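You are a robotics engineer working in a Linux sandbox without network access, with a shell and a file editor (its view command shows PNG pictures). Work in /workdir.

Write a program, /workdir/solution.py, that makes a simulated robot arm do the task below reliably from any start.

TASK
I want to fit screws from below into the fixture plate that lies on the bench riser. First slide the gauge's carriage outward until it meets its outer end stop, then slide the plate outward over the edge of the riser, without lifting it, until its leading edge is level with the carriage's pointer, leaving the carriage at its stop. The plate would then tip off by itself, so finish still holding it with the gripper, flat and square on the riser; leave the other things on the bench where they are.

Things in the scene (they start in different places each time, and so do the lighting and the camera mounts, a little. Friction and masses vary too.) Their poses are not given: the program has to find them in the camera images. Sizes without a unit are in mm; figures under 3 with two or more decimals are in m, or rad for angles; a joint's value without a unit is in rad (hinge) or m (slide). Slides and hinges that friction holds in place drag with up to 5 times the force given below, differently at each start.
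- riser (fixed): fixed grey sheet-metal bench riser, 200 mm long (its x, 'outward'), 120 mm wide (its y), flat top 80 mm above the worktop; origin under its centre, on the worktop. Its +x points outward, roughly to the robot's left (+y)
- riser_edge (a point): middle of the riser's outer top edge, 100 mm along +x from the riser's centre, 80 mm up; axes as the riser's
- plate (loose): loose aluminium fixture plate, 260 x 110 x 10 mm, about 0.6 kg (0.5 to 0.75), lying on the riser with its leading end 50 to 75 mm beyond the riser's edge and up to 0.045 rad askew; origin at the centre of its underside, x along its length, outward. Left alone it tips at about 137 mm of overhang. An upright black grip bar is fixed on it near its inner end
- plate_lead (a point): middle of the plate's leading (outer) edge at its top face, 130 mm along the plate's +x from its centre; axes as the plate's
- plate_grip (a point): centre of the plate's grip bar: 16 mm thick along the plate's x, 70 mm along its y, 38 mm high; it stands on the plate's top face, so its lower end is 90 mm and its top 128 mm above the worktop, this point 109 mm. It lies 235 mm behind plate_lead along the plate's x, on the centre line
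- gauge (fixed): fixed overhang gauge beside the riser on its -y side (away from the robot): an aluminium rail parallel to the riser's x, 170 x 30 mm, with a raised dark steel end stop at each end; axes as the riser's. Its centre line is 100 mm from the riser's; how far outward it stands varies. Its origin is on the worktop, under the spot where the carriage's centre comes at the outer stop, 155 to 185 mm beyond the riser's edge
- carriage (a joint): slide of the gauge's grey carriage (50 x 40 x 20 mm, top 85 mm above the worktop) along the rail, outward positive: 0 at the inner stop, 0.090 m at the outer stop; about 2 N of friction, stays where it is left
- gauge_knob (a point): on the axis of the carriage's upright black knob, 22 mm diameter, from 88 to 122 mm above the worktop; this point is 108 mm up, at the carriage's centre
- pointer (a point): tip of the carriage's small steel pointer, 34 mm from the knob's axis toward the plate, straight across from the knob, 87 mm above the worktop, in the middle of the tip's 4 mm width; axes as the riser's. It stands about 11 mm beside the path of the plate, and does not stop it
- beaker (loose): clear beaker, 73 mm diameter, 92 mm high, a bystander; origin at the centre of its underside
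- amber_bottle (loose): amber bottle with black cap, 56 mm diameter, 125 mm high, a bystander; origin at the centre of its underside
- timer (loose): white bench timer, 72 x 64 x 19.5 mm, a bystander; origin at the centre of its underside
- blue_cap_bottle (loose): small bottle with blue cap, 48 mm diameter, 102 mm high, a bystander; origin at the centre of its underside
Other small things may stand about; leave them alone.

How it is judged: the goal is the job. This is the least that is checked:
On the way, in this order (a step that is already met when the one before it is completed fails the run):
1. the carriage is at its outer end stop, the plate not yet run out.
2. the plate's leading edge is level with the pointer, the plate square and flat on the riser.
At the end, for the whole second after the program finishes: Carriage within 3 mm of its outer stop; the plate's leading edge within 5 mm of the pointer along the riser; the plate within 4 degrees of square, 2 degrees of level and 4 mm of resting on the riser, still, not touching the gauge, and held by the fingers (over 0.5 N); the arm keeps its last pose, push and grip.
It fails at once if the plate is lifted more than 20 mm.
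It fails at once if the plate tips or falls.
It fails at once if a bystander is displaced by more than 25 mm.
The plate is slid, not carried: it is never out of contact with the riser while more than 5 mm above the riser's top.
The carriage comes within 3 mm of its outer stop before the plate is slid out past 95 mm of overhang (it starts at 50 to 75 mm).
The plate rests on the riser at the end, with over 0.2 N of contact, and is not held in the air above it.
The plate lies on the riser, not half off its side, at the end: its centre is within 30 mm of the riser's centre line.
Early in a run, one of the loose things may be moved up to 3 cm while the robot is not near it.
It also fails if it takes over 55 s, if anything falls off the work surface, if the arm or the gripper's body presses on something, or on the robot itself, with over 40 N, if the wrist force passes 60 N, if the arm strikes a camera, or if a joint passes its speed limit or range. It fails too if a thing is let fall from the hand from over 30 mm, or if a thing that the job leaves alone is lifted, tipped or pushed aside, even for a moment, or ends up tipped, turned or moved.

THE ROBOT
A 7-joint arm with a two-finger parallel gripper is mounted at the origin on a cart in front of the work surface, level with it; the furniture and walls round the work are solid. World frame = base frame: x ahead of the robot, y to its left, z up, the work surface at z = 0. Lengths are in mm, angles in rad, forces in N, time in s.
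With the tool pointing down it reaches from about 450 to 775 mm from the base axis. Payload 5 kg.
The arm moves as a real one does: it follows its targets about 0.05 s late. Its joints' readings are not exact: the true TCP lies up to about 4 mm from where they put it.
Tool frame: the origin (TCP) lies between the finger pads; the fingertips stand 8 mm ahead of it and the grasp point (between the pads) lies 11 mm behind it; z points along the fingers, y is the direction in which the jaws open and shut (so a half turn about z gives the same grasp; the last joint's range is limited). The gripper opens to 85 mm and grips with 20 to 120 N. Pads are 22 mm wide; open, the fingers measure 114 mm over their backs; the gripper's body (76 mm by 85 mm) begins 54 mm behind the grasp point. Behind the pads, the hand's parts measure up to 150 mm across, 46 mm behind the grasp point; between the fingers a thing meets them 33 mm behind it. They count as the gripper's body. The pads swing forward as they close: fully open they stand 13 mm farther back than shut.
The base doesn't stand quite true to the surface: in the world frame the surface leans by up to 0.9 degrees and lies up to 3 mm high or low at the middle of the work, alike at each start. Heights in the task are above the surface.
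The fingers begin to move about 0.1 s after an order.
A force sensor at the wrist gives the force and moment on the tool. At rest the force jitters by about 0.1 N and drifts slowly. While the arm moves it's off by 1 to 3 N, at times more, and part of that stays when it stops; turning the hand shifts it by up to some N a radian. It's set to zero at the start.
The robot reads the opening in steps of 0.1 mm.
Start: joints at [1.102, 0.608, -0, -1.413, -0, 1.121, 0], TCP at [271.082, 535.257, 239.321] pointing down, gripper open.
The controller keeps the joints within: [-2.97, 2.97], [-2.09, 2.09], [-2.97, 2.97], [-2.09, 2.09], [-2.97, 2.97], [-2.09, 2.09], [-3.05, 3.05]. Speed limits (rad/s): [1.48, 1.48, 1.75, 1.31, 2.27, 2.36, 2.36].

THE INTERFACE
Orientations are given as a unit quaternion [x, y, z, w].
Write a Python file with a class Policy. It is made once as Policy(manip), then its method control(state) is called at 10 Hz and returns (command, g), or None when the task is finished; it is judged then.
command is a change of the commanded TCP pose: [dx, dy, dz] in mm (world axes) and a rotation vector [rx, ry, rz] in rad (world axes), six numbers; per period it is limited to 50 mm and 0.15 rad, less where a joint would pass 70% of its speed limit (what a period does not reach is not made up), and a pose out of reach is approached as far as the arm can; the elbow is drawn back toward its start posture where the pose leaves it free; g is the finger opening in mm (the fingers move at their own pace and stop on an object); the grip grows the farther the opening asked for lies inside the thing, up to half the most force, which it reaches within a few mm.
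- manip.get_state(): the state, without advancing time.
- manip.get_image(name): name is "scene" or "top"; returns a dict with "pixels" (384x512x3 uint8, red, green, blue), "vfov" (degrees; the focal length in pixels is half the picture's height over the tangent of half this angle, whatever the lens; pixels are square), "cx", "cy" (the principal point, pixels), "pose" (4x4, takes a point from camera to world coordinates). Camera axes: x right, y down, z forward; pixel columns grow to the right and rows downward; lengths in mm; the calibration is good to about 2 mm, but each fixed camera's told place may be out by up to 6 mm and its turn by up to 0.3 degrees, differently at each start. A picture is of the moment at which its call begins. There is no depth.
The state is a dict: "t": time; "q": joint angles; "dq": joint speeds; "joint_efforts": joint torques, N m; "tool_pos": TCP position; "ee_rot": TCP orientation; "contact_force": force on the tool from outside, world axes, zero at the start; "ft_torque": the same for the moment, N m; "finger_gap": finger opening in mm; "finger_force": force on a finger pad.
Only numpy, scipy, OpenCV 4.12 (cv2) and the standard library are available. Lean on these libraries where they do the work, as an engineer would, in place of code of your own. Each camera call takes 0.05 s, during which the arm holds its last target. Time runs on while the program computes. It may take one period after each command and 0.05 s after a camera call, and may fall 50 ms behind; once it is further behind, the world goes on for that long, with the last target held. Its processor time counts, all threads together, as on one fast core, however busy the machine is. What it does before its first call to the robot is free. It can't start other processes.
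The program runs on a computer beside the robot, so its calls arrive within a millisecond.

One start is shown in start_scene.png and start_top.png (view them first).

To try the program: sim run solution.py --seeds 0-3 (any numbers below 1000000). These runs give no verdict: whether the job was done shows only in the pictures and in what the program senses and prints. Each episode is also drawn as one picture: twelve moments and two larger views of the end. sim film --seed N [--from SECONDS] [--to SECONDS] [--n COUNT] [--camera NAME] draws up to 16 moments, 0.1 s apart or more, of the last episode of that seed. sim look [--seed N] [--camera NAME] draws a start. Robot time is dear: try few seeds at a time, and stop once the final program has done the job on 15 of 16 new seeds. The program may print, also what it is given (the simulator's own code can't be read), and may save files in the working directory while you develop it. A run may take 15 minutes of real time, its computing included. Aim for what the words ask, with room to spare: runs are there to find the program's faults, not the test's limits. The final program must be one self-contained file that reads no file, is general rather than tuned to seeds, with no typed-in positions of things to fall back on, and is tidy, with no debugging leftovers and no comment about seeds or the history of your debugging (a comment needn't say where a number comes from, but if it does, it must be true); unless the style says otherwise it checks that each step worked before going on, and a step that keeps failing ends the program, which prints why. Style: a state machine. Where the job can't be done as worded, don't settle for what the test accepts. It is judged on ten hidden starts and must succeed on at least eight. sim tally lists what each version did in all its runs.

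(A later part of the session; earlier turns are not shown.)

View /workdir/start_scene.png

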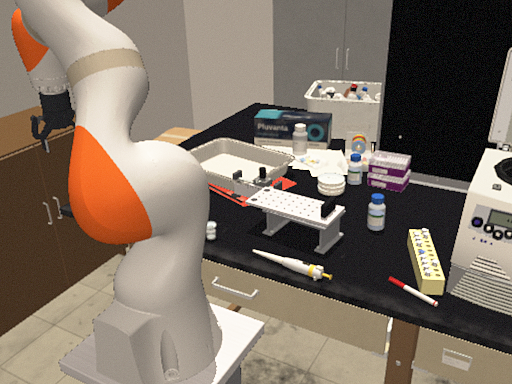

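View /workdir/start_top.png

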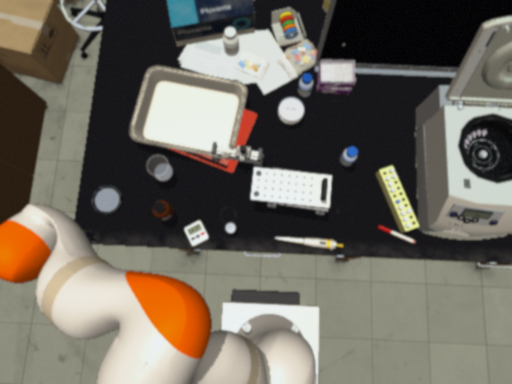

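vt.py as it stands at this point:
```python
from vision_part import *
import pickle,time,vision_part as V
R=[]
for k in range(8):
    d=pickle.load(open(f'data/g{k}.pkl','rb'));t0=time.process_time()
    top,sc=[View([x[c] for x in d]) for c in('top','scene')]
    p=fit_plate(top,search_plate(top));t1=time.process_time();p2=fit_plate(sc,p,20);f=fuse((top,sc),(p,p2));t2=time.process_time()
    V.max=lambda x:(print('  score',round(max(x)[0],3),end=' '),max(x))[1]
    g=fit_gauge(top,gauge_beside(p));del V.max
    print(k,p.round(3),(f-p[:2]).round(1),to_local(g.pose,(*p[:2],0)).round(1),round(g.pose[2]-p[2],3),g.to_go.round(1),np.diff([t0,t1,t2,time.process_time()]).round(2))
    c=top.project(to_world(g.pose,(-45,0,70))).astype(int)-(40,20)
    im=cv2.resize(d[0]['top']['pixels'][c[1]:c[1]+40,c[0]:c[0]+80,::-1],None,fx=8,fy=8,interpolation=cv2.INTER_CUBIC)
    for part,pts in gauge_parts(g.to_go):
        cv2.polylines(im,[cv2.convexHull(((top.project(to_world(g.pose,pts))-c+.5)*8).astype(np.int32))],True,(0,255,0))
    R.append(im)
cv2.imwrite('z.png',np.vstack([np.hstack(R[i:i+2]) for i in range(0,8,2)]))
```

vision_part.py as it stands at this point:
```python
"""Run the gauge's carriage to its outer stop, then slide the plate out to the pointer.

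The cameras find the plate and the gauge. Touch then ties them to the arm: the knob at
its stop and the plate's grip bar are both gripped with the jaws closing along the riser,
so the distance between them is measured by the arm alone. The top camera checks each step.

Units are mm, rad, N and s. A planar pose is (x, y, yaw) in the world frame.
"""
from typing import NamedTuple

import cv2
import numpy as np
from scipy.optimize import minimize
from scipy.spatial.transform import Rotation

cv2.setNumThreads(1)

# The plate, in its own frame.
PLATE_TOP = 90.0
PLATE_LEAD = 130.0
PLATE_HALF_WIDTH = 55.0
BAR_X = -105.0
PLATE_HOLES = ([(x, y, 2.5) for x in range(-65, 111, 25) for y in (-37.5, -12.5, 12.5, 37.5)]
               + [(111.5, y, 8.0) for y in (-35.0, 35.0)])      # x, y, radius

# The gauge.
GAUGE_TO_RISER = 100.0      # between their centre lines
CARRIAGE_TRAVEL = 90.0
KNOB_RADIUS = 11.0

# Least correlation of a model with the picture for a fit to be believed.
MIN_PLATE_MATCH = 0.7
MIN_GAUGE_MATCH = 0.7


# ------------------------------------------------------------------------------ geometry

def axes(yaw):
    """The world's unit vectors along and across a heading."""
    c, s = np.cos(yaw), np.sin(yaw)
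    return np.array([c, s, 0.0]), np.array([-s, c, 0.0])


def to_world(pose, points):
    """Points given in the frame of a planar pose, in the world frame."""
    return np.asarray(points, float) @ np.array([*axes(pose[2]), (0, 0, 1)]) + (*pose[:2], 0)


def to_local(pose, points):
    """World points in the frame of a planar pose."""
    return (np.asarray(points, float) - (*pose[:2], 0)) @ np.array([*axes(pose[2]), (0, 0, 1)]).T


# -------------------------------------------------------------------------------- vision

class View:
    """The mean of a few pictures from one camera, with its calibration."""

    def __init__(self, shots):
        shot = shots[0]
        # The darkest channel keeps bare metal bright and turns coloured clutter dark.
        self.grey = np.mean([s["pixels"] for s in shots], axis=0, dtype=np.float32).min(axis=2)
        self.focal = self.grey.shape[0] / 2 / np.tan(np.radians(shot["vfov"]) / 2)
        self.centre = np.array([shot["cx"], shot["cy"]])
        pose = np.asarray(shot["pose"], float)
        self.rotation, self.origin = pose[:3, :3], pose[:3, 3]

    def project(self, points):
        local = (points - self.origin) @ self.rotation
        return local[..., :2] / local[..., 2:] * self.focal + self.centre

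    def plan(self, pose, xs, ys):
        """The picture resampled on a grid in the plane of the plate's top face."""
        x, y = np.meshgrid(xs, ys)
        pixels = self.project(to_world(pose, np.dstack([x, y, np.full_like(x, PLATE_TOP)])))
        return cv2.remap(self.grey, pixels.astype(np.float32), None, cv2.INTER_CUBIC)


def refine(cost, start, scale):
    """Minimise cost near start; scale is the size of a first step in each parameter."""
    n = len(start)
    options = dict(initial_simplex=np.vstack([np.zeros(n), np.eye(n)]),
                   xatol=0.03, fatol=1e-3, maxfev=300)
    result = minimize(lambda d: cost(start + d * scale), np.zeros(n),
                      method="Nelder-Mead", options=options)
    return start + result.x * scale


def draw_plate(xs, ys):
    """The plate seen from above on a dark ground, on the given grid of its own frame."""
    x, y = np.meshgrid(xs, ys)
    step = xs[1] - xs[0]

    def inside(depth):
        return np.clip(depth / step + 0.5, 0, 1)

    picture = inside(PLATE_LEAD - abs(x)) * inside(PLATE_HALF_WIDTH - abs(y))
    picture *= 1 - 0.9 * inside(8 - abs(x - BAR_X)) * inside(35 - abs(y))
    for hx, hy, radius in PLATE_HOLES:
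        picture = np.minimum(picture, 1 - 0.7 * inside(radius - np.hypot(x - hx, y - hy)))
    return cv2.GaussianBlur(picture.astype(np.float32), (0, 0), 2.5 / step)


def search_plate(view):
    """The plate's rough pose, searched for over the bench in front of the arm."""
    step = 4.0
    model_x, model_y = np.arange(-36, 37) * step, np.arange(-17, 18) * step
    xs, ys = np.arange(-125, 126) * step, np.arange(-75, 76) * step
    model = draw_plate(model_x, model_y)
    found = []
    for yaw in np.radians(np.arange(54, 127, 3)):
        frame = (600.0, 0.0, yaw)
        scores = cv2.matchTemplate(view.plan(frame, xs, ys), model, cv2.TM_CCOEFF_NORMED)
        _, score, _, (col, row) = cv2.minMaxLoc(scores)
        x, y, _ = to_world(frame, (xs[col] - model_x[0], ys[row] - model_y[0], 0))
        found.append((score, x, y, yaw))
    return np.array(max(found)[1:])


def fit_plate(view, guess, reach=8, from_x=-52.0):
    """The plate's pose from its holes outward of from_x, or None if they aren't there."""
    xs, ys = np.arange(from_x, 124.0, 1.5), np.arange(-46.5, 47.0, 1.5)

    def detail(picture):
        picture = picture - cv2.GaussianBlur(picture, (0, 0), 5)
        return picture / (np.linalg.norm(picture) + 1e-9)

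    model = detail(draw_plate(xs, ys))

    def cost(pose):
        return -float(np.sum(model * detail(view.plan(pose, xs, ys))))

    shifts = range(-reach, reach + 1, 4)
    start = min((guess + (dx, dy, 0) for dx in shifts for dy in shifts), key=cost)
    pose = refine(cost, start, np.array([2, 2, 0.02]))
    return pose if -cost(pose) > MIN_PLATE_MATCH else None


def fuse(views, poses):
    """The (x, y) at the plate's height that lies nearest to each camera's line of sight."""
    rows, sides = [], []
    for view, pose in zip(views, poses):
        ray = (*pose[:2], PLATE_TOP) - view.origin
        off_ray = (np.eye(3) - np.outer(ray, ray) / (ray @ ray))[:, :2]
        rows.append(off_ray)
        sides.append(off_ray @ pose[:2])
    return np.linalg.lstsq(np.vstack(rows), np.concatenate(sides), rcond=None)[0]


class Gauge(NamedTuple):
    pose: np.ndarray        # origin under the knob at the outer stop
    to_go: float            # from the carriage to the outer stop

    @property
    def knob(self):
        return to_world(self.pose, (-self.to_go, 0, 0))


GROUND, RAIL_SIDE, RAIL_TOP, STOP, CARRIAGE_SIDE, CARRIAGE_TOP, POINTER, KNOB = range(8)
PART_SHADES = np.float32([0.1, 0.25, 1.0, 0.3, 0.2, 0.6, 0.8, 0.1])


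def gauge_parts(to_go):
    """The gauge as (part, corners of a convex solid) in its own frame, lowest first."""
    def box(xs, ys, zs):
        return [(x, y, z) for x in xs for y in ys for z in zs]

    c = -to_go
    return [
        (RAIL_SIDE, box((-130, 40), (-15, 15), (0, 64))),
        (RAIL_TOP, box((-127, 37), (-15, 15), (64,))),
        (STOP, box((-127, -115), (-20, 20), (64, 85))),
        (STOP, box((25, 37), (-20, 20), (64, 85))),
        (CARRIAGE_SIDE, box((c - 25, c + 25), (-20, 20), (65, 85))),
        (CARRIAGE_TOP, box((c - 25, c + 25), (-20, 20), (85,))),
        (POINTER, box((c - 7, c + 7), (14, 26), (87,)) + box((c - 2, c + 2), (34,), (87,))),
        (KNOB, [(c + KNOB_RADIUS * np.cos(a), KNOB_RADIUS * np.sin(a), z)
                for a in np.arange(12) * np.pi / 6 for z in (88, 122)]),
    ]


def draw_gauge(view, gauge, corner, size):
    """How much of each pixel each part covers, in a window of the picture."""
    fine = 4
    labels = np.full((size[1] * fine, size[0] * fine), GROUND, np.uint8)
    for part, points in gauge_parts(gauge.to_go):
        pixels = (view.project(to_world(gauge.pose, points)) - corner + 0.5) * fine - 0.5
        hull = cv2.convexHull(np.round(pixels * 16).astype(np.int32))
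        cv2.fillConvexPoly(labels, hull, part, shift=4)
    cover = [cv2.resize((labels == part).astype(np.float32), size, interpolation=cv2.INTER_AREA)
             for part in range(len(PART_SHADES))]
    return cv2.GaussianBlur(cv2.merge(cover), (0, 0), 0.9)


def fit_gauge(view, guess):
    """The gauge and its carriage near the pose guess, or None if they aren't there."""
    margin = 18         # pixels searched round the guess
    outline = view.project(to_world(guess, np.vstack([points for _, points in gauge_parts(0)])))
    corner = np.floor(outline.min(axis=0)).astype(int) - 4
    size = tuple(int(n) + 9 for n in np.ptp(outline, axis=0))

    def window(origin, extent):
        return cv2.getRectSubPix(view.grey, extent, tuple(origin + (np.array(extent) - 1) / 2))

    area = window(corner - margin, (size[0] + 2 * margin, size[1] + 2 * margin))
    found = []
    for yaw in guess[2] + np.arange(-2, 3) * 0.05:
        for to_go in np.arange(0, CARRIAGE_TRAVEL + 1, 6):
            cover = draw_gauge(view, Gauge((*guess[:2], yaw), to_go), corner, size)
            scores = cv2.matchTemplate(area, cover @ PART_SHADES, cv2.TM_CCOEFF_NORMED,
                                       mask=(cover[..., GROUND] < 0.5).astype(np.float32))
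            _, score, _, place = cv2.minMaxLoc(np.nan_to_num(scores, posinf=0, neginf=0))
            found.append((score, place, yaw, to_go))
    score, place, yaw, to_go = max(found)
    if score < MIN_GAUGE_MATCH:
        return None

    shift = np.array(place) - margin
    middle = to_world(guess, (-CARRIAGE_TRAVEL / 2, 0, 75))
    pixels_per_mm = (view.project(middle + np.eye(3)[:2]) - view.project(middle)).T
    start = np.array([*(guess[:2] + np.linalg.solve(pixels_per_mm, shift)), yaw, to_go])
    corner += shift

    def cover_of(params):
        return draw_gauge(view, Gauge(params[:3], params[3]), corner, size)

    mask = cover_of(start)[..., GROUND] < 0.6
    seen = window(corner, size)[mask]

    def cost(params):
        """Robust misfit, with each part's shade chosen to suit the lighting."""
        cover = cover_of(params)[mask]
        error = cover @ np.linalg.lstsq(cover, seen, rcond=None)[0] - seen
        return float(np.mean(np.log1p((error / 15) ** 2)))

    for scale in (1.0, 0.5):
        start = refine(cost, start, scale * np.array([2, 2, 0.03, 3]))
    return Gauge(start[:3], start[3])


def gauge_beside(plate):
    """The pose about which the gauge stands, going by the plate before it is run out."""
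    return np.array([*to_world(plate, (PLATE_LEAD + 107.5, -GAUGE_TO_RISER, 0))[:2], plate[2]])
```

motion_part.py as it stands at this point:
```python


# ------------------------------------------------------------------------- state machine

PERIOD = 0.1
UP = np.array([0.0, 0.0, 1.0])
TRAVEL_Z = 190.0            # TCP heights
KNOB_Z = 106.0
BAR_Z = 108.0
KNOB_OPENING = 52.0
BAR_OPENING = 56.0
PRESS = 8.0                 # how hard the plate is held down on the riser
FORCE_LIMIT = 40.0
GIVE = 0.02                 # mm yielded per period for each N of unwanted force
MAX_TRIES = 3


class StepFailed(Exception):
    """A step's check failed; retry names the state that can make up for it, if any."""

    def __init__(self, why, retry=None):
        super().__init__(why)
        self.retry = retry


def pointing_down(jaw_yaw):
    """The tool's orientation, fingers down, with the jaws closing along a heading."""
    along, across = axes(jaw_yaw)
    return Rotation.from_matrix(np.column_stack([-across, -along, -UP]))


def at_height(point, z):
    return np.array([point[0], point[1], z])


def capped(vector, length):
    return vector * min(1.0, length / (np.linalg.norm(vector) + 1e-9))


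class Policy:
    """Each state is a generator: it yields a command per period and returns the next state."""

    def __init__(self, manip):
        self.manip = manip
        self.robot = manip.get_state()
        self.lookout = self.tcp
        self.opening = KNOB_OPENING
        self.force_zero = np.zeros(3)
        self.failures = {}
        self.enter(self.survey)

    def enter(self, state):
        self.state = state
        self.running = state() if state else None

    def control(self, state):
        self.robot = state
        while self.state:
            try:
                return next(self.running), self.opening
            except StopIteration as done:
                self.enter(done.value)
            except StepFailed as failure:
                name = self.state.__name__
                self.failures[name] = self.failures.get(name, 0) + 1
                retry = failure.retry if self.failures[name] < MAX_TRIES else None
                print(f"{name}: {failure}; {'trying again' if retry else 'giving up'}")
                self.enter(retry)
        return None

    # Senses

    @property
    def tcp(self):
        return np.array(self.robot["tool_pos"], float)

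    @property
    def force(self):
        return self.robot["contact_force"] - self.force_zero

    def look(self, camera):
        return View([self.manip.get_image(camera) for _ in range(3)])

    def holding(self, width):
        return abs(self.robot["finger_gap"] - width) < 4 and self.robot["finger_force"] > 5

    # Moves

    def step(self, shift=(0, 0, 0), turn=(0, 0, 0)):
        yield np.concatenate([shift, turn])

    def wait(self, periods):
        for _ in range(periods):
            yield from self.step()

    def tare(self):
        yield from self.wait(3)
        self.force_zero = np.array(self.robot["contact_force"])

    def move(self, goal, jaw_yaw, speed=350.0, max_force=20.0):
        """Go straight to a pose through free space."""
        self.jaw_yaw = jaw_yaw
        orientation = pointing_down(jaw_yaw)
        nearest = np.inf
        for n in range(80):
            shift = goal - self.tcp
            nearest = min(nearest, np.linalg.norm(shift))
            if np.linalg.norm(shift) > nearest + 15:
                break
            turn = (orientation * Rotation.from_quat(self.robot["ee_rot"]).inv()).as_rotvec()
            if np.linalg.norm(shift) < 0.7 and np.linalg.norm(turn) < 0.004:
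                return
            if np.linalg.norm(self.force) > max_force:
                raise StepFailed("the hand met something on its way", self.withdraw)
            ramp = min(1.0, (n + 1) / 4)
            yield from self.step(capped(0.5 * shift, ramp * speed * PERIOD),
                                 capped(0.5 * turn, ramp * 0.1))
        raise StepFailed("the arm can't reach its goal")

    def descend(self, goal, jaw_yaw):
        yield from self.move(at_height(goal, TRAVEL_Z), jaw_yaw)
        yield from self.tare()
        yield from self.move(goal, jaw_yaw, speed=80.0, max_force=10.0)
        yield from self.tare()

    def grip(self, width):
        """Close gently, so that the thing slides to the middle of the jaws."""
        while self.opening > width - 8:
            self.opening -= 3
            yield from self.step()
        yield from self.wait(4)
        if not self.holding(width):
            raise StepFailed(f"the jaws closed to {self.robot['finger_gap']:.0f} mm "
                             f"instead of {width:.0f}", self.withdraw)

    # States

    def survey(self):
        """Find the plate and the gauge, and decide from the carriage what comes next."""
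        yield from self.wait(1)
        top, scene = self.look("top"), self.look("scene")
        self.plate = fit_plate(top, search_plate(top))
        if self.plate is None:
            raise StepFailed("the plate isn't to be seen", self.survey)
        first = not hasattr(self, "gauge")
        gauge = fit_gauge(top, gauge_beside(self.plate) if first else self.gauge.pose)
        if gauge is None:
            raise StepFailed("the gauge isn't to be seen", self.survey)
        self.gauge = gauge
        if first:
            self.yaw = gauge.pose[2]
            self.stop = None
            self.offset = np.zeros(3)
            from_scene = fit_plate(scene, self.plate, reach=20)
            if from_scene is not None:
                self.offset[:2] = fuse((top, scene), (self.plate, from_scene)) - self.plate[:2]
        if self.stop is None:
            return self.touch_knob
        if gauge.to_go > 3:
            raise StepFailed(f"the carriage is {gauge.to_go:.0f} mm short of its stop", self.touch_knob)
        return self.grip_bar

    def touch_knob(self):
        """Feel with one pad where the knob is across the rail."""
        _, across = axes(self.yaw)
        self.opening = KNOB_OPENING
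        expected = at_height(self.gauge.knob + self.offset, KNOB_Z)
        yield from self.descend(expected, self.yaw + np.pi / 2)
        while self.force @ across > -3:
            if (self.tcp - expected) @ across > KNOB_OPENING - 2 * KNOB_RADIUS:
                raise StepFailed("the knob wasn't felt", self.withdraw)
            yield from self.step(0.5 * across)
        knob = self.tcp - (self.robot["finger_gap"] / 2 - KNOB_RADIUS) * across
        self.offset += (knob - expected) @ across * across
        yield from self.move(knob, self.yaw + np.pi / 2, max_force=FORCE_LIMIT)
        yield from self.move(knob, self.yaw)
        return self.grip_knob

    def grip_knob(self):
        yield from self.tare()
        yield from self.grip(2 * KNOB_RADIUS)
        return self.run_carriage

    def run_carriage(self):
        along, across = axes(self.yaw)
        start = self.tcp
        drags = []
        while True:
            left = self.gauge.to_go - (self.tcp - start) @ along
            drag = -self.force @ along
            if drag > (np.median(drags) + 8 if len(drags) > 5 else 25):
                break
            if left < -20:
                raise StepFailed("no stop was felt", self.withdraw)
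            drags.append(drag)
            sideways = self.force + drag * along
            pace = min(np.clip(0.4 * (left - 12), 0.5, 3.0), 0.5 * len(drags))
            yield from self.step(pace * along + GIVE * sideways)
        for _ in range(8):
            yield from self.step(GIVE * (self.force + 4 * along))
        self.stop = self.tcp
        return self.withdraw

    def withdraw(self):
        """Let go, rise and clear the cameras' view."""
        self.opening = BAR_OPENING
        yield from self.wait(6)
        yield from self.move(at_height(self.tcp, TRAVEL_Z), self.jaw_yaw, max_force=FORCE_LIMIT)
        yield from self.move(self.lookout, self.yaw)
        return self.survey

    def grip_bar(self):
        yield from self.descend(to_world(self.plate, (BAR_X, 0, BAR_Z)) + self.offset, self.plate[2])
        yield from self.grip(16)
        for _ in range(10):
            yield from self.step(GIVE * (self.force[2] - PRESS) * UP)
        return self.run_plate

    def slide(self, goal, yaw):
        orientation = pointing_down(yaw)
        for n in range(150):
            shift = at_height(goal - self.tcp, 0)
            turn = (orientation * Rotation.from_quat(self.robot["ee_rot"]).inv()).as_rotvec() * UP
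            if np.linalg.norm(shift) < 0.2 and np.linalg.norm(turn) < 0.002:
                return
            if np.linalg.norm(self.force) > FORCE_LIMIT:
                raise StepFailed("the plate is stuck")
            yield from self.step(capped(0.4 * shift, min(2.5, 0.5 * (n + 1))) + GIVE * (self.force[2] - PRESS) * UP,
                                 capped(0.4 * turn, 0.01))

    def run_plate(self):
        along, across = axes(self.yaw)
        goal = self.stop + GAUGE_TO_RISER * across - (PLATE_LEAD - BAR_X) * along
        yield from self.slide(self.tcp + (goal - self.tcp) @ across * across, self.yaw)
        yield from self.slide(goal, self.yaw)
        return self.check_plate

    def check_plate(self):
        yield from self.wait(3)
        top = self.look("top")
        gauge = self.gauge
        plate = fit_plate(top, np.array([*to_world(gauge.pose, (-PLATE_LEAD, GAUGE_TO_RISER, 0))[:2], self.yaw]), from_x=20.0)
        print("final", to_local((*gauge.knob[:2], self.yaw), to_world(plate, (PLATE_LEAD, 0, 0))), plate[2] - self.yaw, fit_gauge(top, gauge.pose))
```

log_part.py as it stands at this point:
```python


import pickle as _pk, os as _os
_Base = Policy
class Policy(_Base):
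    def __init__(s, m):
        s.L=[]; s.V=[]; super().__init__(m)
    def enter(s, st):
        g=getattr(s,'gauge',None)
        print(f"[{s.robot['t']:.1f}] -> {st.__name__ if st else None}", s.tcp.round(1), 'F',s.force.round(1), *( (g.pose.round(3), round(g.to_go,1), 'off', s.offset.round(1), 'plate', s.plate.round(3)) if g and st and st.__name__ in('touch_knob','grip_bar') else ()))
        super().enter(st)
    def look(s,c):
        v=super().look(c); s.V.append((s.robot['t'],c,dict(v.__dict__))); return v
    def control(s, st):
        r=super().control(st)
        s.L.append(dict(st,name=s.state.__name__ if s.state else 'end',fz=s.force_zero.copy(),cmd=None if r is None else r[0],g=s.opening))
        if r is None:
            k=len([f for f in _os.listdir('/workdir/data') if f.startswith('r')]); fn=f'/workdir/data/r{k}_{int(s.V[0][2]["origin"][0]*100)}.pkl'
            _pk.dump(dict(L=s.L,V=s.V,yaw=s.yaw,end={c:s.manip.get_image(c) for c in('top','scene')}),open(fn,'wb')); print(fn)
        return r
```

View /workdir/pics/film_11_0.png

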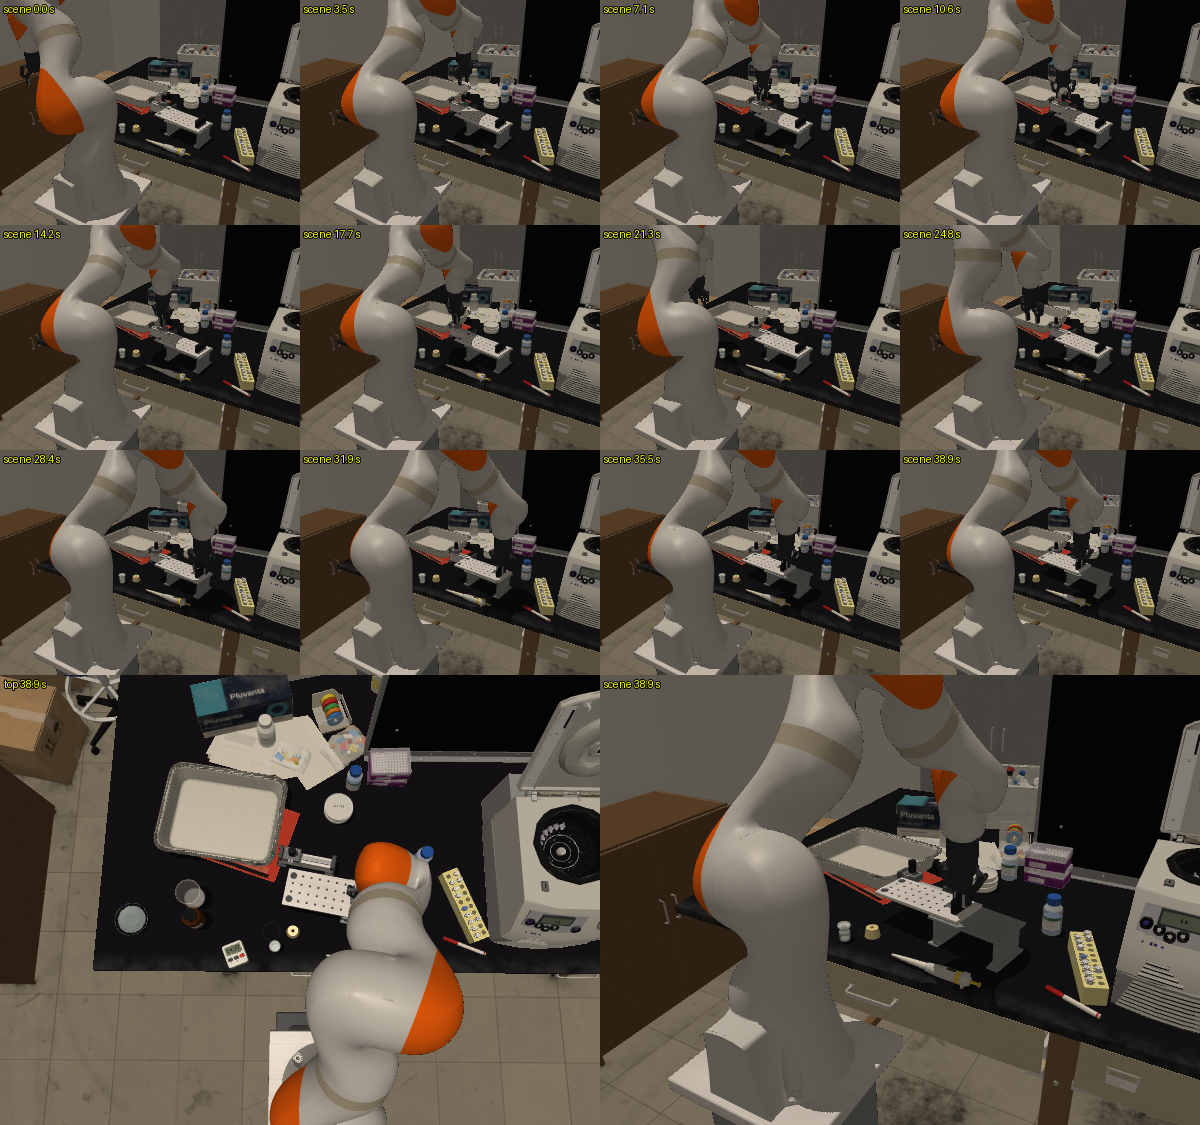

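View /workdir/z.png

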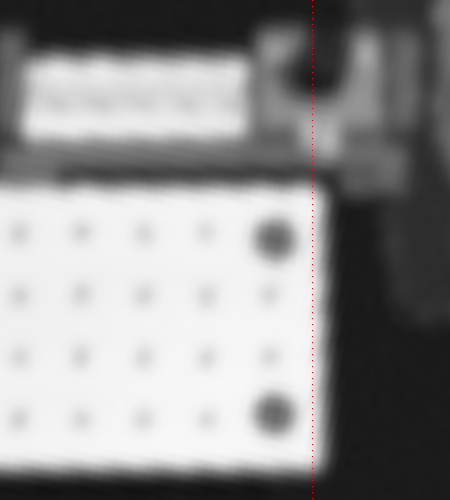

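```bash
cd /workdir; cat > gfit.py <<'E'
import vision_part as V,pickle,glob
from vision_part import *
from scipy.optimize import least_squares
views=[];G=[]
for k in range(8):
    d=pickle.load(open(f'data/g{k}.pkl','rb'));top=View([x['top'] for x in d]);views.append(top);G.append(fit_gauge(top,gauge_beside(fit_plate(top,search_plate(top)))))
d=pickle.load(open(glob.glob('data/r2_*')[0],'rb'));v=View.__new__(View);v.__dict__=d['V'][2][2];views.append(v);G.append(fit_gauge(v,G[0].pose))
def mk(s):
    rz,rw,sz,st,sw,pw,fw,fl,e=s
    def parts(to_go):
        box=lambda xs,ys,zs:[(x,y,z) for x in xs for y in ys for z in zs];c=-to_go
        return [(STOP,box((40-fl,40),(-fw,fw),(0,4))),(STOP,box((-130,-130+fl),(-fw,fw),(0,4))),(RAIL_SIDE, box((-130, 40), (-15, 15), (4, rz))),(RAIL_TOP, box((-120, 30), (-rw, rw), (rz,))),
        (STOP, box((-115-st, -115-e), (-sw, sw), (rz, sz))),(STOP, box((25+e, 25+st), (-sw, sw), (rz, sz))),
        (CARRIAGE_SIDE, box((c - 25, c + 25), (-20, 20), (65, 85))),(CARRIAGE_TOP, box((c - 25, c + 25), (-20, 20), (85,))),
        (POINTER, box((c - pw, c + pw), (14, 26), (87,)) + box((c - 2, c + 2), (34,), (87,))),
        (KNOB, [(c + 11 * np.cos(a), 11 * np.sin(a), z) for a in np.arange(12) * np.pi / 6 for z in (88, 122)])]
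    return parts
for gam in(1,2.2):
  Wn=[]
  for v,g in zip(views,G):
    c=v.project(to_world(g.pose,(-45,0,70))).astype(int)-(35,18);V.gauge_parts=mk([64,15,85,12,20,7,25,30,0]);m=draw_gauge(v,g,c,(70,36))[...,0]<.8
    Wn.append((c,m,255*(v.grey[c[1]:c[1]+36,c[0]:c[0]+70][m]/255)**gam))
  x0=np.r_[[64,15,85,12,20,7,25,30,0],np.concatenate([[*g.pose[:2],g.pose[2]*60,g.to_go] for g in G])]
  def res(x):
    V.gauge_parts=mk(x[:9]);o=[]
    for v,(c,m,s),p in zip(views,Wn,x[9:].reshape(-1,4)):
        C=draw_gauge(v,Gauge((p[0],p[1],p[2]/60),p[3]),c,(70,36))[m];o.append(C@np.linalg.lstsq(C,s,rcond=None)[0]-s)
    return np.concatenate(o).astype(float)
  jac=lambda x:np.array([(res(x+e*.6)-res(x-e*.6))/1.2 for e in np.eye(len(x))]).T
  r=least_squares(res,x0,jac,loss='soft_l1',f_scale=8,max_nfev=20)
  print(gam,r.x[:9].round(1),np.abs(res(x0)).mean(),np.abs(r.fun).mean());print((r.x-x0)[9:].reshape(-1,4).round(1),G[-1])
E
OMP_NUM_THREADS=1 python3 gfit.py
```

```text
1 [56.8 16.7 93.6 15.3 17.1  9.2 28.8 24.5  2.5] 15.470704220501604 12.056558465190532
[[ 1.1 -0.5 -0.4 -0.6]
 [ 1.5 -0.9 -0.6 -1.1]
 [ 2.   1.  -0.7  1.4]
 [ 1.9 -0.6 -0.5 -1.1]
 [ 2.2  0.1 -0.9  0.9]
 [ 3.4  0.2 -1.8  0.2]
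 [ 2.5 -0.4 -1.   0.2]
 [ 3.6  0.6 -1.8  1.2]
 [ 0.8  2.4  1.1  2.5]] Gauge(pose=array([664.6691966 ,  92.60147425,   1.3466721 ]), to_go=np.float64(-1.358048242611741))
2.2 [59.7 15.4 95.8 15.5 17.   7.9 30.4 25.9  1.6] 14.196337611921498 12.577715453557852
[[-0.2 -0.7 -0.3 -1. ]
 [ 0.4 -0.8 -0.2 -1.1]
 [ 0.9  0.4 -0.7  1.4]
 [ 1.1 -0.8 -0.3 -1. ]
 [ 1.  -1.  -0.7 -0.5]
 [ 2.5  0.4 -1.4  0.2]
 [ 1.5 -0.1 -0.6  0.5]
 [ 2.4 -0.2 -1.3  0.1]
 [-0.2  1.8  1.   2.4]] Gauge(pose=array([664.6691966 ,  92.60147425,   1.3466721 ]), to_go=np.float64(-1.358048242611741))
```

```bash
cd /workdir; python3 - <<'E'
s=open('gfit.py').read()
s=s.replace("(STOP, box((-115-st, -115-e), (-sw, sw), (rz, sz))),(STOP, box((25+e, 25+st), (-sw, sw), (rz, sz))),","(8, box((-115-st, -115-e), (-sw, sw), (rz, sz))),(8, box((25+e, 25+st), (-sw, sw), (rz, sz))),(STOP, box((-115-st, -115-e), (-sw, sw), (sz,))),(STOP, box((25+e, 25+st), (-sw, sw), (sz,))),").replace("for gam in","V.PART_SHADES=np.r_[PART_SHADES,.1]\nfor gam in")
open('gfit.py','w').write(s)
E
OMP_NUM_THREADS=1 python3 gfit.py
```

```text
1 [57.4 16.7 87.2 15.8 19.   9.1 28.5 24.   3.1] 15.446968226179244 11.848890934180206
[[ 1.  -0.4 -0.4 -0.5]
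 [ 1.4 -0.9 -0.5 -1.1]
 [ 2.   1.5 -0.8  1.9]
 [ 1.9 -0.6 -0.5 -1.1]
 [ 2.2  0.6 -1.   1.3]
 [ 3.2  0.8 -1.7  0.7]
 [ 2.3 -0.2 -0.8  0.4]
 [ 3.6  1.4 -1.9  2. ]
 [ 0.8  2.6  1.2  2.6]] Gauge(pose=array([664.6691966 ,  92.60147425,   1.3466721 ]), to_go=np.float64(-1.358048242611741))
2.2 [58.6 15.4 88.6 15.9 18.3  8.3 30.4 25.4  1.8] 14.178667876961395 12.449184236400004
[[ 0.2 -0.7 -0.3 -0.9]
 [ 0.7 -0.5 -0.3 -0.8]
 [ 1.   0.2 -0.6  0.8]
 [ 1.3 -0.8 -0.3 -0.7]
 [ 1.4 -0.5 -0.8  0.2]
 [ 2.8  0.7 -1.5  0.6]
 [ 1.8  0.1 -0.7  0.7]
 [ 2.8  0.7 -1.4  1.2]
 [-0.1  1.7  1.1  2.2]] Gauge(pose=array([664.6691966 ,  92.60147425,   1.3466721 ]), to_go=np.float64(-1.358048242611741))
```

```bash
cd /workdir; python3 - <<'E'
s=open('vision_part.py').read()
a=s.index("GROUND, RAIL_SIDE");b=s.index("def draw_gauge")
s=s[:a]+'''(GROUND, RAIL_SIDE, RAIL_TOP, STEEL_SIDE, STEEL_TOP,
 CARRIAGE_SIDE, CARRIAGE_TOP, POINTER, KNOB) = range(9)
PART_SHADES = np.float32([0.1, 0.25, 1.0, 0.15, 0.3, 0.2, 0.6, 0.8, 0.1])


def gauge_parts(to_go):
    """The gauge as (part, corners of a convex solid) in its own frame, lowest first."""
    def box(xs, ys, zs):
        return [(x, y, z) for x in xs for y in ys for z in zs]

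    c = -to_go
    feet, stops = [(-130, -105), (15, 40)], [(-130, -116), (26, 40)]
    return [
        *((STEEL_TOP, box(xs, (-30, 30), (0, 4))) for xs in feet),
        (RAIL_SIDE, box((-130, 40), (-15, 15), (4, 60))),
        (RAIL_TOP, box((-120, 30), (-15, 15), (60,))),
        *((STEEL_SIDE, box(xs, (-18, 18), (60, 87))) for xs in stops),
        (CARRIAGE_SIDE, box((c - 25, c + 25), (-20, 20), (65, 85))),
        (CARRIAGE_TOP, box((c - 25, c + 25), (-20, 20), (85,))),
        *((STEEL_TOP, box(xs, (-18, 18), (87,))) for xs in stops),
        (POINTER, box((c - 8, c + 8), (14, 26), (87,)) + box((c - 2, c + 2), (34,), (87,))),
        (KNOB, [(c + KNOB_RADIUS * np.cos(a), KNOB_RADIUS * np.sin(a), z)
                for a in np.arange(12) * np.pi / 6 for z in (88, 122)]),
    ]


'''+s[b:]
s=s.replace("""GROUND] < 0.6
    seen = window(corner, size)[mask]
""","""GROUND] < 0.8
    seen = (window(corner, size)[mask] / 255) ** 2.2        # linear light
""").replace("(error / 15)","(error / 0.06)")
s=s.replace("BAR_X = -105.0\n","BAR_X = -105.0\nBAR_THICKNESS = 16.0\nBAR_LENGTH = 70.0\n").replace("    picture *= 1 - 0.9 * inside(8 - abs(x - BAR_X)) * inside(35 - abs(y))\n","    bar = inside(BAR_THICKNESS / 2 - abs(x - BAR_X)) * inside(BAR_LENGTH / 2 - abs(y))\n    picture *= 1 - 0.9 * bar\n")
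open('vision_part.py','w').write(s)
E
cat > motion_part.py <<'E'


# ------------------------------------------------------------------------- state machine

PERIOD = 0.1
UP = np.array([0.0, 0.0, 1.0])

# TCP heights. At the knob the fingertips pass above the gauge's end stops.
TRAVEL_Z = 175.0
KNOB_Z = 108.0
BAR_Z = 108.0

KNOB_OPENING = 52.0
BAR_OPENING = 52.0
PRESS = 14.0                # holds the overhanging plate flat on the riser
FORCE_LIMIT = 40.0
GIVE = 0.02                 # mm yielded per period for each N of unwanted force

# What the checks accept.
STOP_TOLERANCE = 3.0
LEVEL_TOLERANCE = 2.5
SIDE_TOLERANCE = 4.0
SQUARE_TOLERANCE = np.radians(1.5)
MAX_TRIES = 3


class StepFailed(Exception):
    """A step's check failed; retry is the state that can make up for it, if any."""

    def __init__(self, why, retry=None):
        super().__init__(why)
        self.retry = retry


def pointing_down(jaw_yaw):
    """The tool's orientation, fingers down, with the jaws closing along a heading.

    Of the two that do so, this one has the last joint mid-range for a heading to the left.
    """
    along, across = axes(jaw_yaw)
    return Rotation.from_matrix(np.column_stack([-across, -along, -UP]))


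def at_height(point, z):
    return np.array([point[0], point[1], z])


def capped(vector, length):
    return vector * min(1.0, length / (np.linalg.norm(vector) + 1e-9))


class Policy:
    """Each state is a generator: it yields a command per period and returns the next state.

    survey -> touch_knob -> grip_knob -> run_carriage -> withdraw -> check_carriage
           -> grip_bar -> square_plate -> run_plate -> check_plate

    A failed grasp is retried by way of withdraw. Once the plate moves it is never let go.
    """

    def __init__(self, manip):
        self.manip = manip
        self.robot = manip.get_state()
        self.opening = KNOB_OPENING
        self.jaw_yaw = None
        self.force_zero = np.zeros(3)
        self.plate = None           # pose, as the top camera sees it
        self.gauge = None           # likewise
        self.offset = np.zeros(3)   # from the top camera's positions to the arm's
        self.outward = None         # the riser's heading
        self.stop = None            # TCP when holding the knob at the outer stop
        self.bar_goal = None        # TCP when holding the plate level with the pointer
        self.failures = Counter()
        self.enter(self.survey)

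    def enter(self, state):
        self.state = state
        self.running = state() if state else None

    def control(self, state):
        self.robot = state
        while self.state:
            try:
                return next(self.running), self.opening
            except StopIteration as done:
                self.enter(done.value)
            except StepFailed as failure:
                name = self.state.__name__
                self.failures[name] += 1
                retry = failure.retry if self.failures[name] < MAX_TRIES else None
                print(f"{name}: {failure}; {'trying again' if retry else 'giving up'}")
                self.enter(retry)
        return None

    # Senses

    @property
    def tcp(self):
        return np.array(self.robot["tool_pos"], float)

    @property
    def force(self):
        return self.robot["contact_force"] - self.force_zero

    @property
    def turn_to_go(self):
        now = Rotation.from_quat(self.robot["ee_rot"])
        return (pointing_down(self.jaw_yaw) * now.inv()).as_rotvec()

    def look(self, camera):
        return View([self.manip.get_image(camera) for _ in range(3)])

    def holding(self, width):
        return abs(self.robot["finger_gap"] - width) < 4 and self.robot["finger_force"] > 5

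    def held_plate_error(self):
        """How far the leading edge is past the pointer, off the centre line and askew."""
        centre = self.tcp - self.offset - BAR_X * axes(self.jaw_yaw)[0]
        guess = np.array([*centre[:2], self.jaw_yaw])
        top = self.look("top")
        for from_x in (-2.0, 48.0, 73.0):       # the arm hides more or less of the inner end
            plate = fit_plate(top, guess, from_x=from_x)
            if plate is not None:
                lead = to_world(plate, (PLATE_LEAD, 0, 0))
                past, beside, _ = to_local((*self.gauge.knob[:2], self.outward), lead)
                return past, beside - GAUGE_TO_RISER, plate[2] - self.outward
        raise StepFailed("the plate isn't to be seen", self.state)

    # Moves

    def step(self, shift=(0.0, 0.0, 0.0), turn=(0.0, 0.0, 0.0)):
        yield np.concatenate([shift, turn])

    def wait(self, periods):
        for _ in range(periods):
            yield from self.step()

    def tare(self):
        yield from self.wait(2)
        self.force_zero = np.array(self.robot["contact_force"])

    def move(self, goal, jaw_yaw, speed=350.0, max_force=20.0):
        """Go straight to a pose through free space."""
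        self.jaw_yaw = jaw_yaw
        nearest = np.inf
        for n in range(60):
            shift, turn = goal - self.tcp, self.turn_to_go
            distance = np.linalg.norm(shift)
            if distance < 0.7 and np.linalg.norm(turn) < 0.004:
                return
            nearest = min(nearest, distance)
            if distance > nearest + 15:
                break
            if np.linalg.norm(self.force) > max_force:
                raise StepFailed("the hand met something on its way", self.withdraw)
            ramp = min(1.0, (n + 1) / 4)
            yield from self.step(capped(0.5 * shift, ramp * speed * PERIOD),
                                 capped(0.5 * turn, ramp * 0.12))
        raise StepFailed("the arm can't reach its goal")

    def descend(self, goal, jaw_yaw):
        """Come down on a place from above."""
        yield from self.move(at_height(goal, TRAVEL_Z), jaw_yaw)
        yield from self.tare()
        yield from self.move(goal, jaw_yaw, speed=60.0, max_force=8.0)
        yield from self.tare()

    def grip(self, width):
        """Close gently, so that the thing slides to the middle of the jaws."""
        while self.opening > width - 8:
            self.opening -= 3
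            yield from self.step()
        yield from self.wait(2)
        if not self.holding(width):
            raise StepFailed(f"the jaws closed to {self.robot['finger_gap']:.0f} mm "
                             f"instead of {width:.0f}", self.withdraw)

    def slide(self, goal, jaw_yaw):
        """Take the held plate to a place, following the riser's top by pressing on it."""
        self.jaw_yaw = jaw_yaw
        for n in range(100):
            shift, turn = at_height(goal - self.tcp, 0), self.turn_to_go * UP
            excess = self.force[2] - PRESS
            if not self.holding(BAR_THICKNESS):
                raise StepFailed("the grip bar slipped from the fingers")
            if np.linalg.norm(self.force) > FORCE_LIMIT:
                raise StepFailed("the plate is blocked")
            if np.linalg.norm(shift) < 0.2 and np.linalg.norm(turn) < 0.002 and abs(excess) < 3:
                yield from self.wait(2)
                return
            pace = min(2.5, 0.5 * (n + 1))
            yield from self.step(capped(0.4 * shift, pace) + GIVE * excess * UP,
                                 capped(0.4 * turn, 0.01))
        raise StepFailed("the plate doesn't come to rest at its goal")

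    # States

    def survey(self):
        """Find the plate, and the gauge beside it."""
        yield from self.wait(1)
        top, scene = self.look("top"), self.look("scene")
        plate = fit_plate(top, search_plate(top))
        if plate is None:
            raise StepFailed("the plate isn't to be seen", self.survey)
        self.gauge = fit_gauge(top, gauge_beside(plate))
        if self.gauge is None:
            raise StepFailed("the gauge isn't to be seen", self.survey)
        self.outward = self.gauge.pose[2]
        from_scene = fit_plate(scene, plate, reach=20)
        if from_scene is not None:
            self.offset[:2] = fuse((top, scene), (plate, from_scene)) - plate[:2]
        return self.touch_knob

    def touch_knob(self):
        """Feel with one pad where the knob is across the rail, since it can't yield that way."""
        _, across = axes(self.outward)
        self.opening = KNOB_OPENING
        expected = at_height(self.gauge.knob + self.offset, KNOB_Z)
        yield from self.descend(expected, self.outward + np.pi / 2)
        clearance = self.robot["finger_gap"] / 2 - KNOB_RADIUS
        pace = 0.6
        for _ in range(int(2 * clearance / pace)):
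            yield from self.step(pace * across)
            if self.force @ across < -3:
                break
        else:
            raise StepFailed("the knob wasn't felt", self.withdraw)
        knob = self.tcp - clearance * across
        self.offset += (knob - expected) @ across * across
        yield from self.move(knob, self.jaw_yaw, max_force=FORCE_LIMIT)
        return self.grip_knob

    def grip_knob(self):
        """Grip along the rail, off centre so that closing draws the carriage off the near stop."""
        along, _ = axes(self.outward)
        knob = self.tcp
        yield from self.move(knob, self.outward)
        toward_middle = np.sign(self.gauge.to_go - CARRIAGE_TRAVEL / 2) * along
        yield from self.move(knob + 9 * toward_middle, self.outward, speed=60.0)
        yield from self.tare()
        yield from self.grip(2 * KNOB_RADIUS)
        return self.run_carriage

    def run_carriage(self):
        """Draw the carriage outward, yielding to the rail, until the drag jumps at the stop."""
        along, across = axes(self.outward)
        expected = at_height(self.gauge.pose, 0) + self.offset
        path, drags = [], []
        while True:
            left = (expected - self.tcp) @ along
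            drag = -self.force @ along
            if drag > (np.median(drags) + 8 if left < 15 and len(drags) > 5 else 25):
                break
            if left < -15 or len(path) > 120 or not self.holding(2 * KNOB_RADIUS):
                raise StepFailed("the stop wasn't felt", self.withdraw)
            path.append(self.tcp)
            drags.append(drag)
            pace = min(np.clip(0.4 * (left - 10), 0.5, 3.0), 0.5 * len(path))
            yield from self.step(pace * along + GIVE * (self.force + drag * along))
        for _ in range(6):      # ease off to a light push
            yield from self.step(0.04 * (self.force @ along + 4) * along)
        if left > 15:
            raise StepFailed(f"the carriage jammed {left:.0f} mm from its stop", self.withdraw)
        self.stop = self.tcp
        settled = np.reshape(path[5:], (-1, 3))
        if len(settled) and np.ptp(settled @ along) > 25:
            self.outward += np.polyfit(settled @ along, settled @ across, 1)[0]
        return self.withdraw

    def withdraw(self):
        """Let go, rise and clear the top camera's view."""
        self.opening = KNOB_OPENING
        yield from self.wait(4)
        yield from self.move(at_height(self.tcp, TRAVEL_Z), self.jaw_yaw, max_force=np.inf)
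        yield from self.move(to_world(self.gauge.pose, (200, 80, TRAVEL_Z + 30)), self.outward)
        return self.check_carriage

    def check_carriage(self):
        """See that the carriage is at its stop, and where the plate lies now."""
        yield from self.wait(1)
        top = self.look("top")
        self.plate = fit_plate(top, search_plate(top))
        gauge = fit_gauge(top, self.gauge.pose)
        if self.plate is None or gauge is None:
            raise StepFailed("the plate or the gauge isn't to be seen", self.check_carriage)
        self.gauge = gauge
        if self.stop is None or gauge.to_go > STOP_TOLERANCE:
            raise StepFailed(f"the carriage has {gauge.to_go:.0f} mm to go", self.touch_knob)
        self.offset = at_height(self.stop - gauge.knob, 0)
        return self.grip_bar

    def grip_bar(self):
        """Take the plate by its bar and press it on the riser."""
        self.opening = BAR_OPENING
        bar = to_world(self.plate, (BAR_X, 0, BAR_Z)) + self.offset
        yield from self.descend(bar, self.plate[2])
        yield from self.grip(BAR_THICKNESS)
        yield from self.slide(self.tcp, self.jaw_yaw)
        self.bar_goal = to_world((*self.stop[:2], self.outward),
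                                 (BAR_X - PLATE_LEAD, GAUGE_TO_RISER, 0))
        self.jaw_yaw = self.outward
        return self.square_plate

    def square_plate(self):
        """Bring the plate square and on the centre line, so that it will pass the pointer."""
        _, across = axes(self.outward)
        on_line = self.tcp + (self.bar_goal - self.tcp) @ across * across
        yield from self.slide(on_line, self.jaw_yaw)
        _, beside, askew = self.held_plate_error()
        self.accept_or_correct(0.0, beside, askew, retry=self.square_plate)
        return self.run_plate

    def run_plate(self):
        """Slide the plate out to the pointer and keep hold of it."""
        yield from self.slide(self.bar_goal, self.jaw_yaw)
        past, beside, askew = self.held_plate_error()
        self.accept_or_correct(past, beside, askew, retry=self.run_plate)
        print(f"done: {describe(past, beside, askew)}")

    def accept_or_correct(self, past, beside, askew, retry):
        """Pass the plate's pose, or else shift the hand's goal against the error and retry."""
        if (abs(past) < LEVEL_TOLERANCE and abs(beside) < SIDE_TOLERANCE
                and abs(askew) < SQUARE_TOLERANCE):
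            return
        along, across = axes(self.outward)
        bar_error = past * along + (beside - askew * (PLATE_LEAD - BAR_X)) * across
        trust = 0.6     # the camera errs too
        self.bar_goal -= trust * bar_error
        self.jaw_yaw -= trust * askew
        raise StepFailed(describe(past, beside, askew), retry)
E
python3 - <<'E'
s=open('motion_part.py').read()
s=s.replace(" -> run_plate -> check_plate"," -> run_plate")
s=s.replace('''    def slide(self, goal, jaw_yaw):
        """Take the held plate to a place, following the riser's top by pressing on it."""
        self.jaw_yaw = jaw_yaw
''','''    def slide(self, goal):
        """Take the held plate to goal and jaw_yaw, following the riser's top by pressing on it."""
''')
import re
s=re.sub(r"(self\.slide\([\w.]+), self\.jaw_yaw\)",r"\1)",s)
s=s.replace("class Policy:",'''def describe(past, beside, askew):
    return (f"the leading edge is seen {past:+.1f} mm from its goal, {beside:+.1f} mm off "
            f"the centre line and {np.degrees(askew):+.1f} degrees askew")


class Policy:''')
open('motion_part.py','w').write(s)
s=open('log_part.py').read()
s=s.replace("yaw=s.yaw","yaw=s.outward").replace("'plate', s.plate.round(3))","'yaw', round(s.outward,3), None if s.plate is None else s.plate.round(3))")
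open('log_part.py','w').write(s)
E
cat vision_part.py motion_part.py > solution.py; cat solution.py log_part.py > dev.py; OMP_NUM_THREADS=1 python3 vt.py; sim run dev.py --seeds 5-7;sim run dev.py --seeds 1
```

```text
  score 0.896 0 [ 515.722 -125.119    1.328] [-0.3 -0.5] [-245.9  101.     0. ] 0.039 52.6 [0.1  0.07 0.34]
  score 0.906 1 [493.425 -35.814   1.752] [ 2.8 -3.2] [-231.6   96.9    0. ] -0.002 75.3 [0.1  0.07 0.3 ]
  score 0.859 2 [ 494.469 -127.229    1.373] [-2.5  3.2] [-244.3   99.7    0. ] 0.027 71.0 [0.09 0.06 0.28]
  score 0.91 3 [ 477.056 -128.691    1.606] [-1.1  3.4] [-220.3   97.8    0. ] 0.001 71.5 [0.1  0.06 0.29]
  score 0.911 4 [526.443 -86.699   1.394] [0.6 0.7] [-230.2   98.4    0. ] -0.001 69.7 [0.1  0.06 0.3 ]
  score 0.901 5 [515.413 -72.531   1.455] [0.2 1. ] [-236.7  101.3    0. ] 0.019 71.3 [0.09 0.07 0.29]
  score 0.944 6 [ 508.269 -114.562    1.555] [0.9 3.7] [-250.4   94.8    0. ] -0.044 91.5 [0.1  0.06 0.29]
  score 0.875 7 [514.732 -42.771   1.442] [-1.5  0.2] [-226.8   97.3    0. ] 0.009 80.2 [0.1  0.07 0.3 ]
seed 5: stopped at 0.00 s: the program stopped with an error, or used up its computing time (0.0 s)
  peaks (forces smoothed over 0.04 s; joint_speed as a share of its limit): {'wrist_N': 0.0, 'joint_speed': 0.0}
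  printed:
    Traceback (most recent call last):
      File "/workdir/dev.py", line 590, in __init__
        s.L=[]; s.V=[]; super().__init__(m)
                        ~~~~~~~~~~~~~~~~^^^
      File "/workdir/dev.py", line 327, in __init__
        self.failures = Counter()
                        ^^^^^^^
    NameError: name 'Counter' is not defined
seed 6: stopped at 0.00 s: the program stopped with an error, or used up its computing time (0.0 s)
  peaks (forces smoothed over 0.04 s; joint_speed as a share of its limit): {'wrist_N': 0.0, 'joint_speed': 0.0}
  printed:
    Traceback (most recent call last):
      File "/workdir/dev.py", line 590, in __init__
        s.L=[]; s.V=[]; super().__init__(m)
                        ~~~~~~~~~~~~~~~~^^^
      File "/workdir/dev.py", line 327, in __init__
        self.failures = Counter()
                        ^^^^^^^
    NameError: name 'Counter' is not defined
seed 7: stopped at 0.00 s: the program stopped with an error, or used up its computing time (0.0 s)
  peaks (forces smoothed over 0.04 s; joint_speed as a share of its limit): {'wrist_N': 0.0, 'joint_speed': 0.0}
  printed:
    Traceback (most recent call last):
      File "/workdir/dev.py", line 590, in __init__
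        s.L=[]; s.V=[]; super().__init__(m)
                        ~~~~~~~~~~~~~~~~^^^
      File "/workdir/dev.py", line 327, in __init__
        self.failures = Counter()
                        ^^^^^^^
    NameError: name 'Counter' is not defined
3 run
seed 1: stopped at 0.00 s: the program stopped with an error, or used up its computing time (0.0 s)
  peaks (forces smoothed over 0.04 s; joint_speed as a share of its limit): {'wrist_N': 0.0, 'joint_speed': 0.0}
  printed:
    Traceback (most recent call last):
      File "/workdir/dev.py", line 590, in __init__
        s.L=[]; s.V=[]; super().__init__(m)
                        ~~~~~~~~~~~~~~~~^^^
      File "/workdir/dev.py", line 327, in __init__
        self.failures = Counter()
                        ^^^^^^^
    NameError: name 'Counter' is not defined
1 run
```

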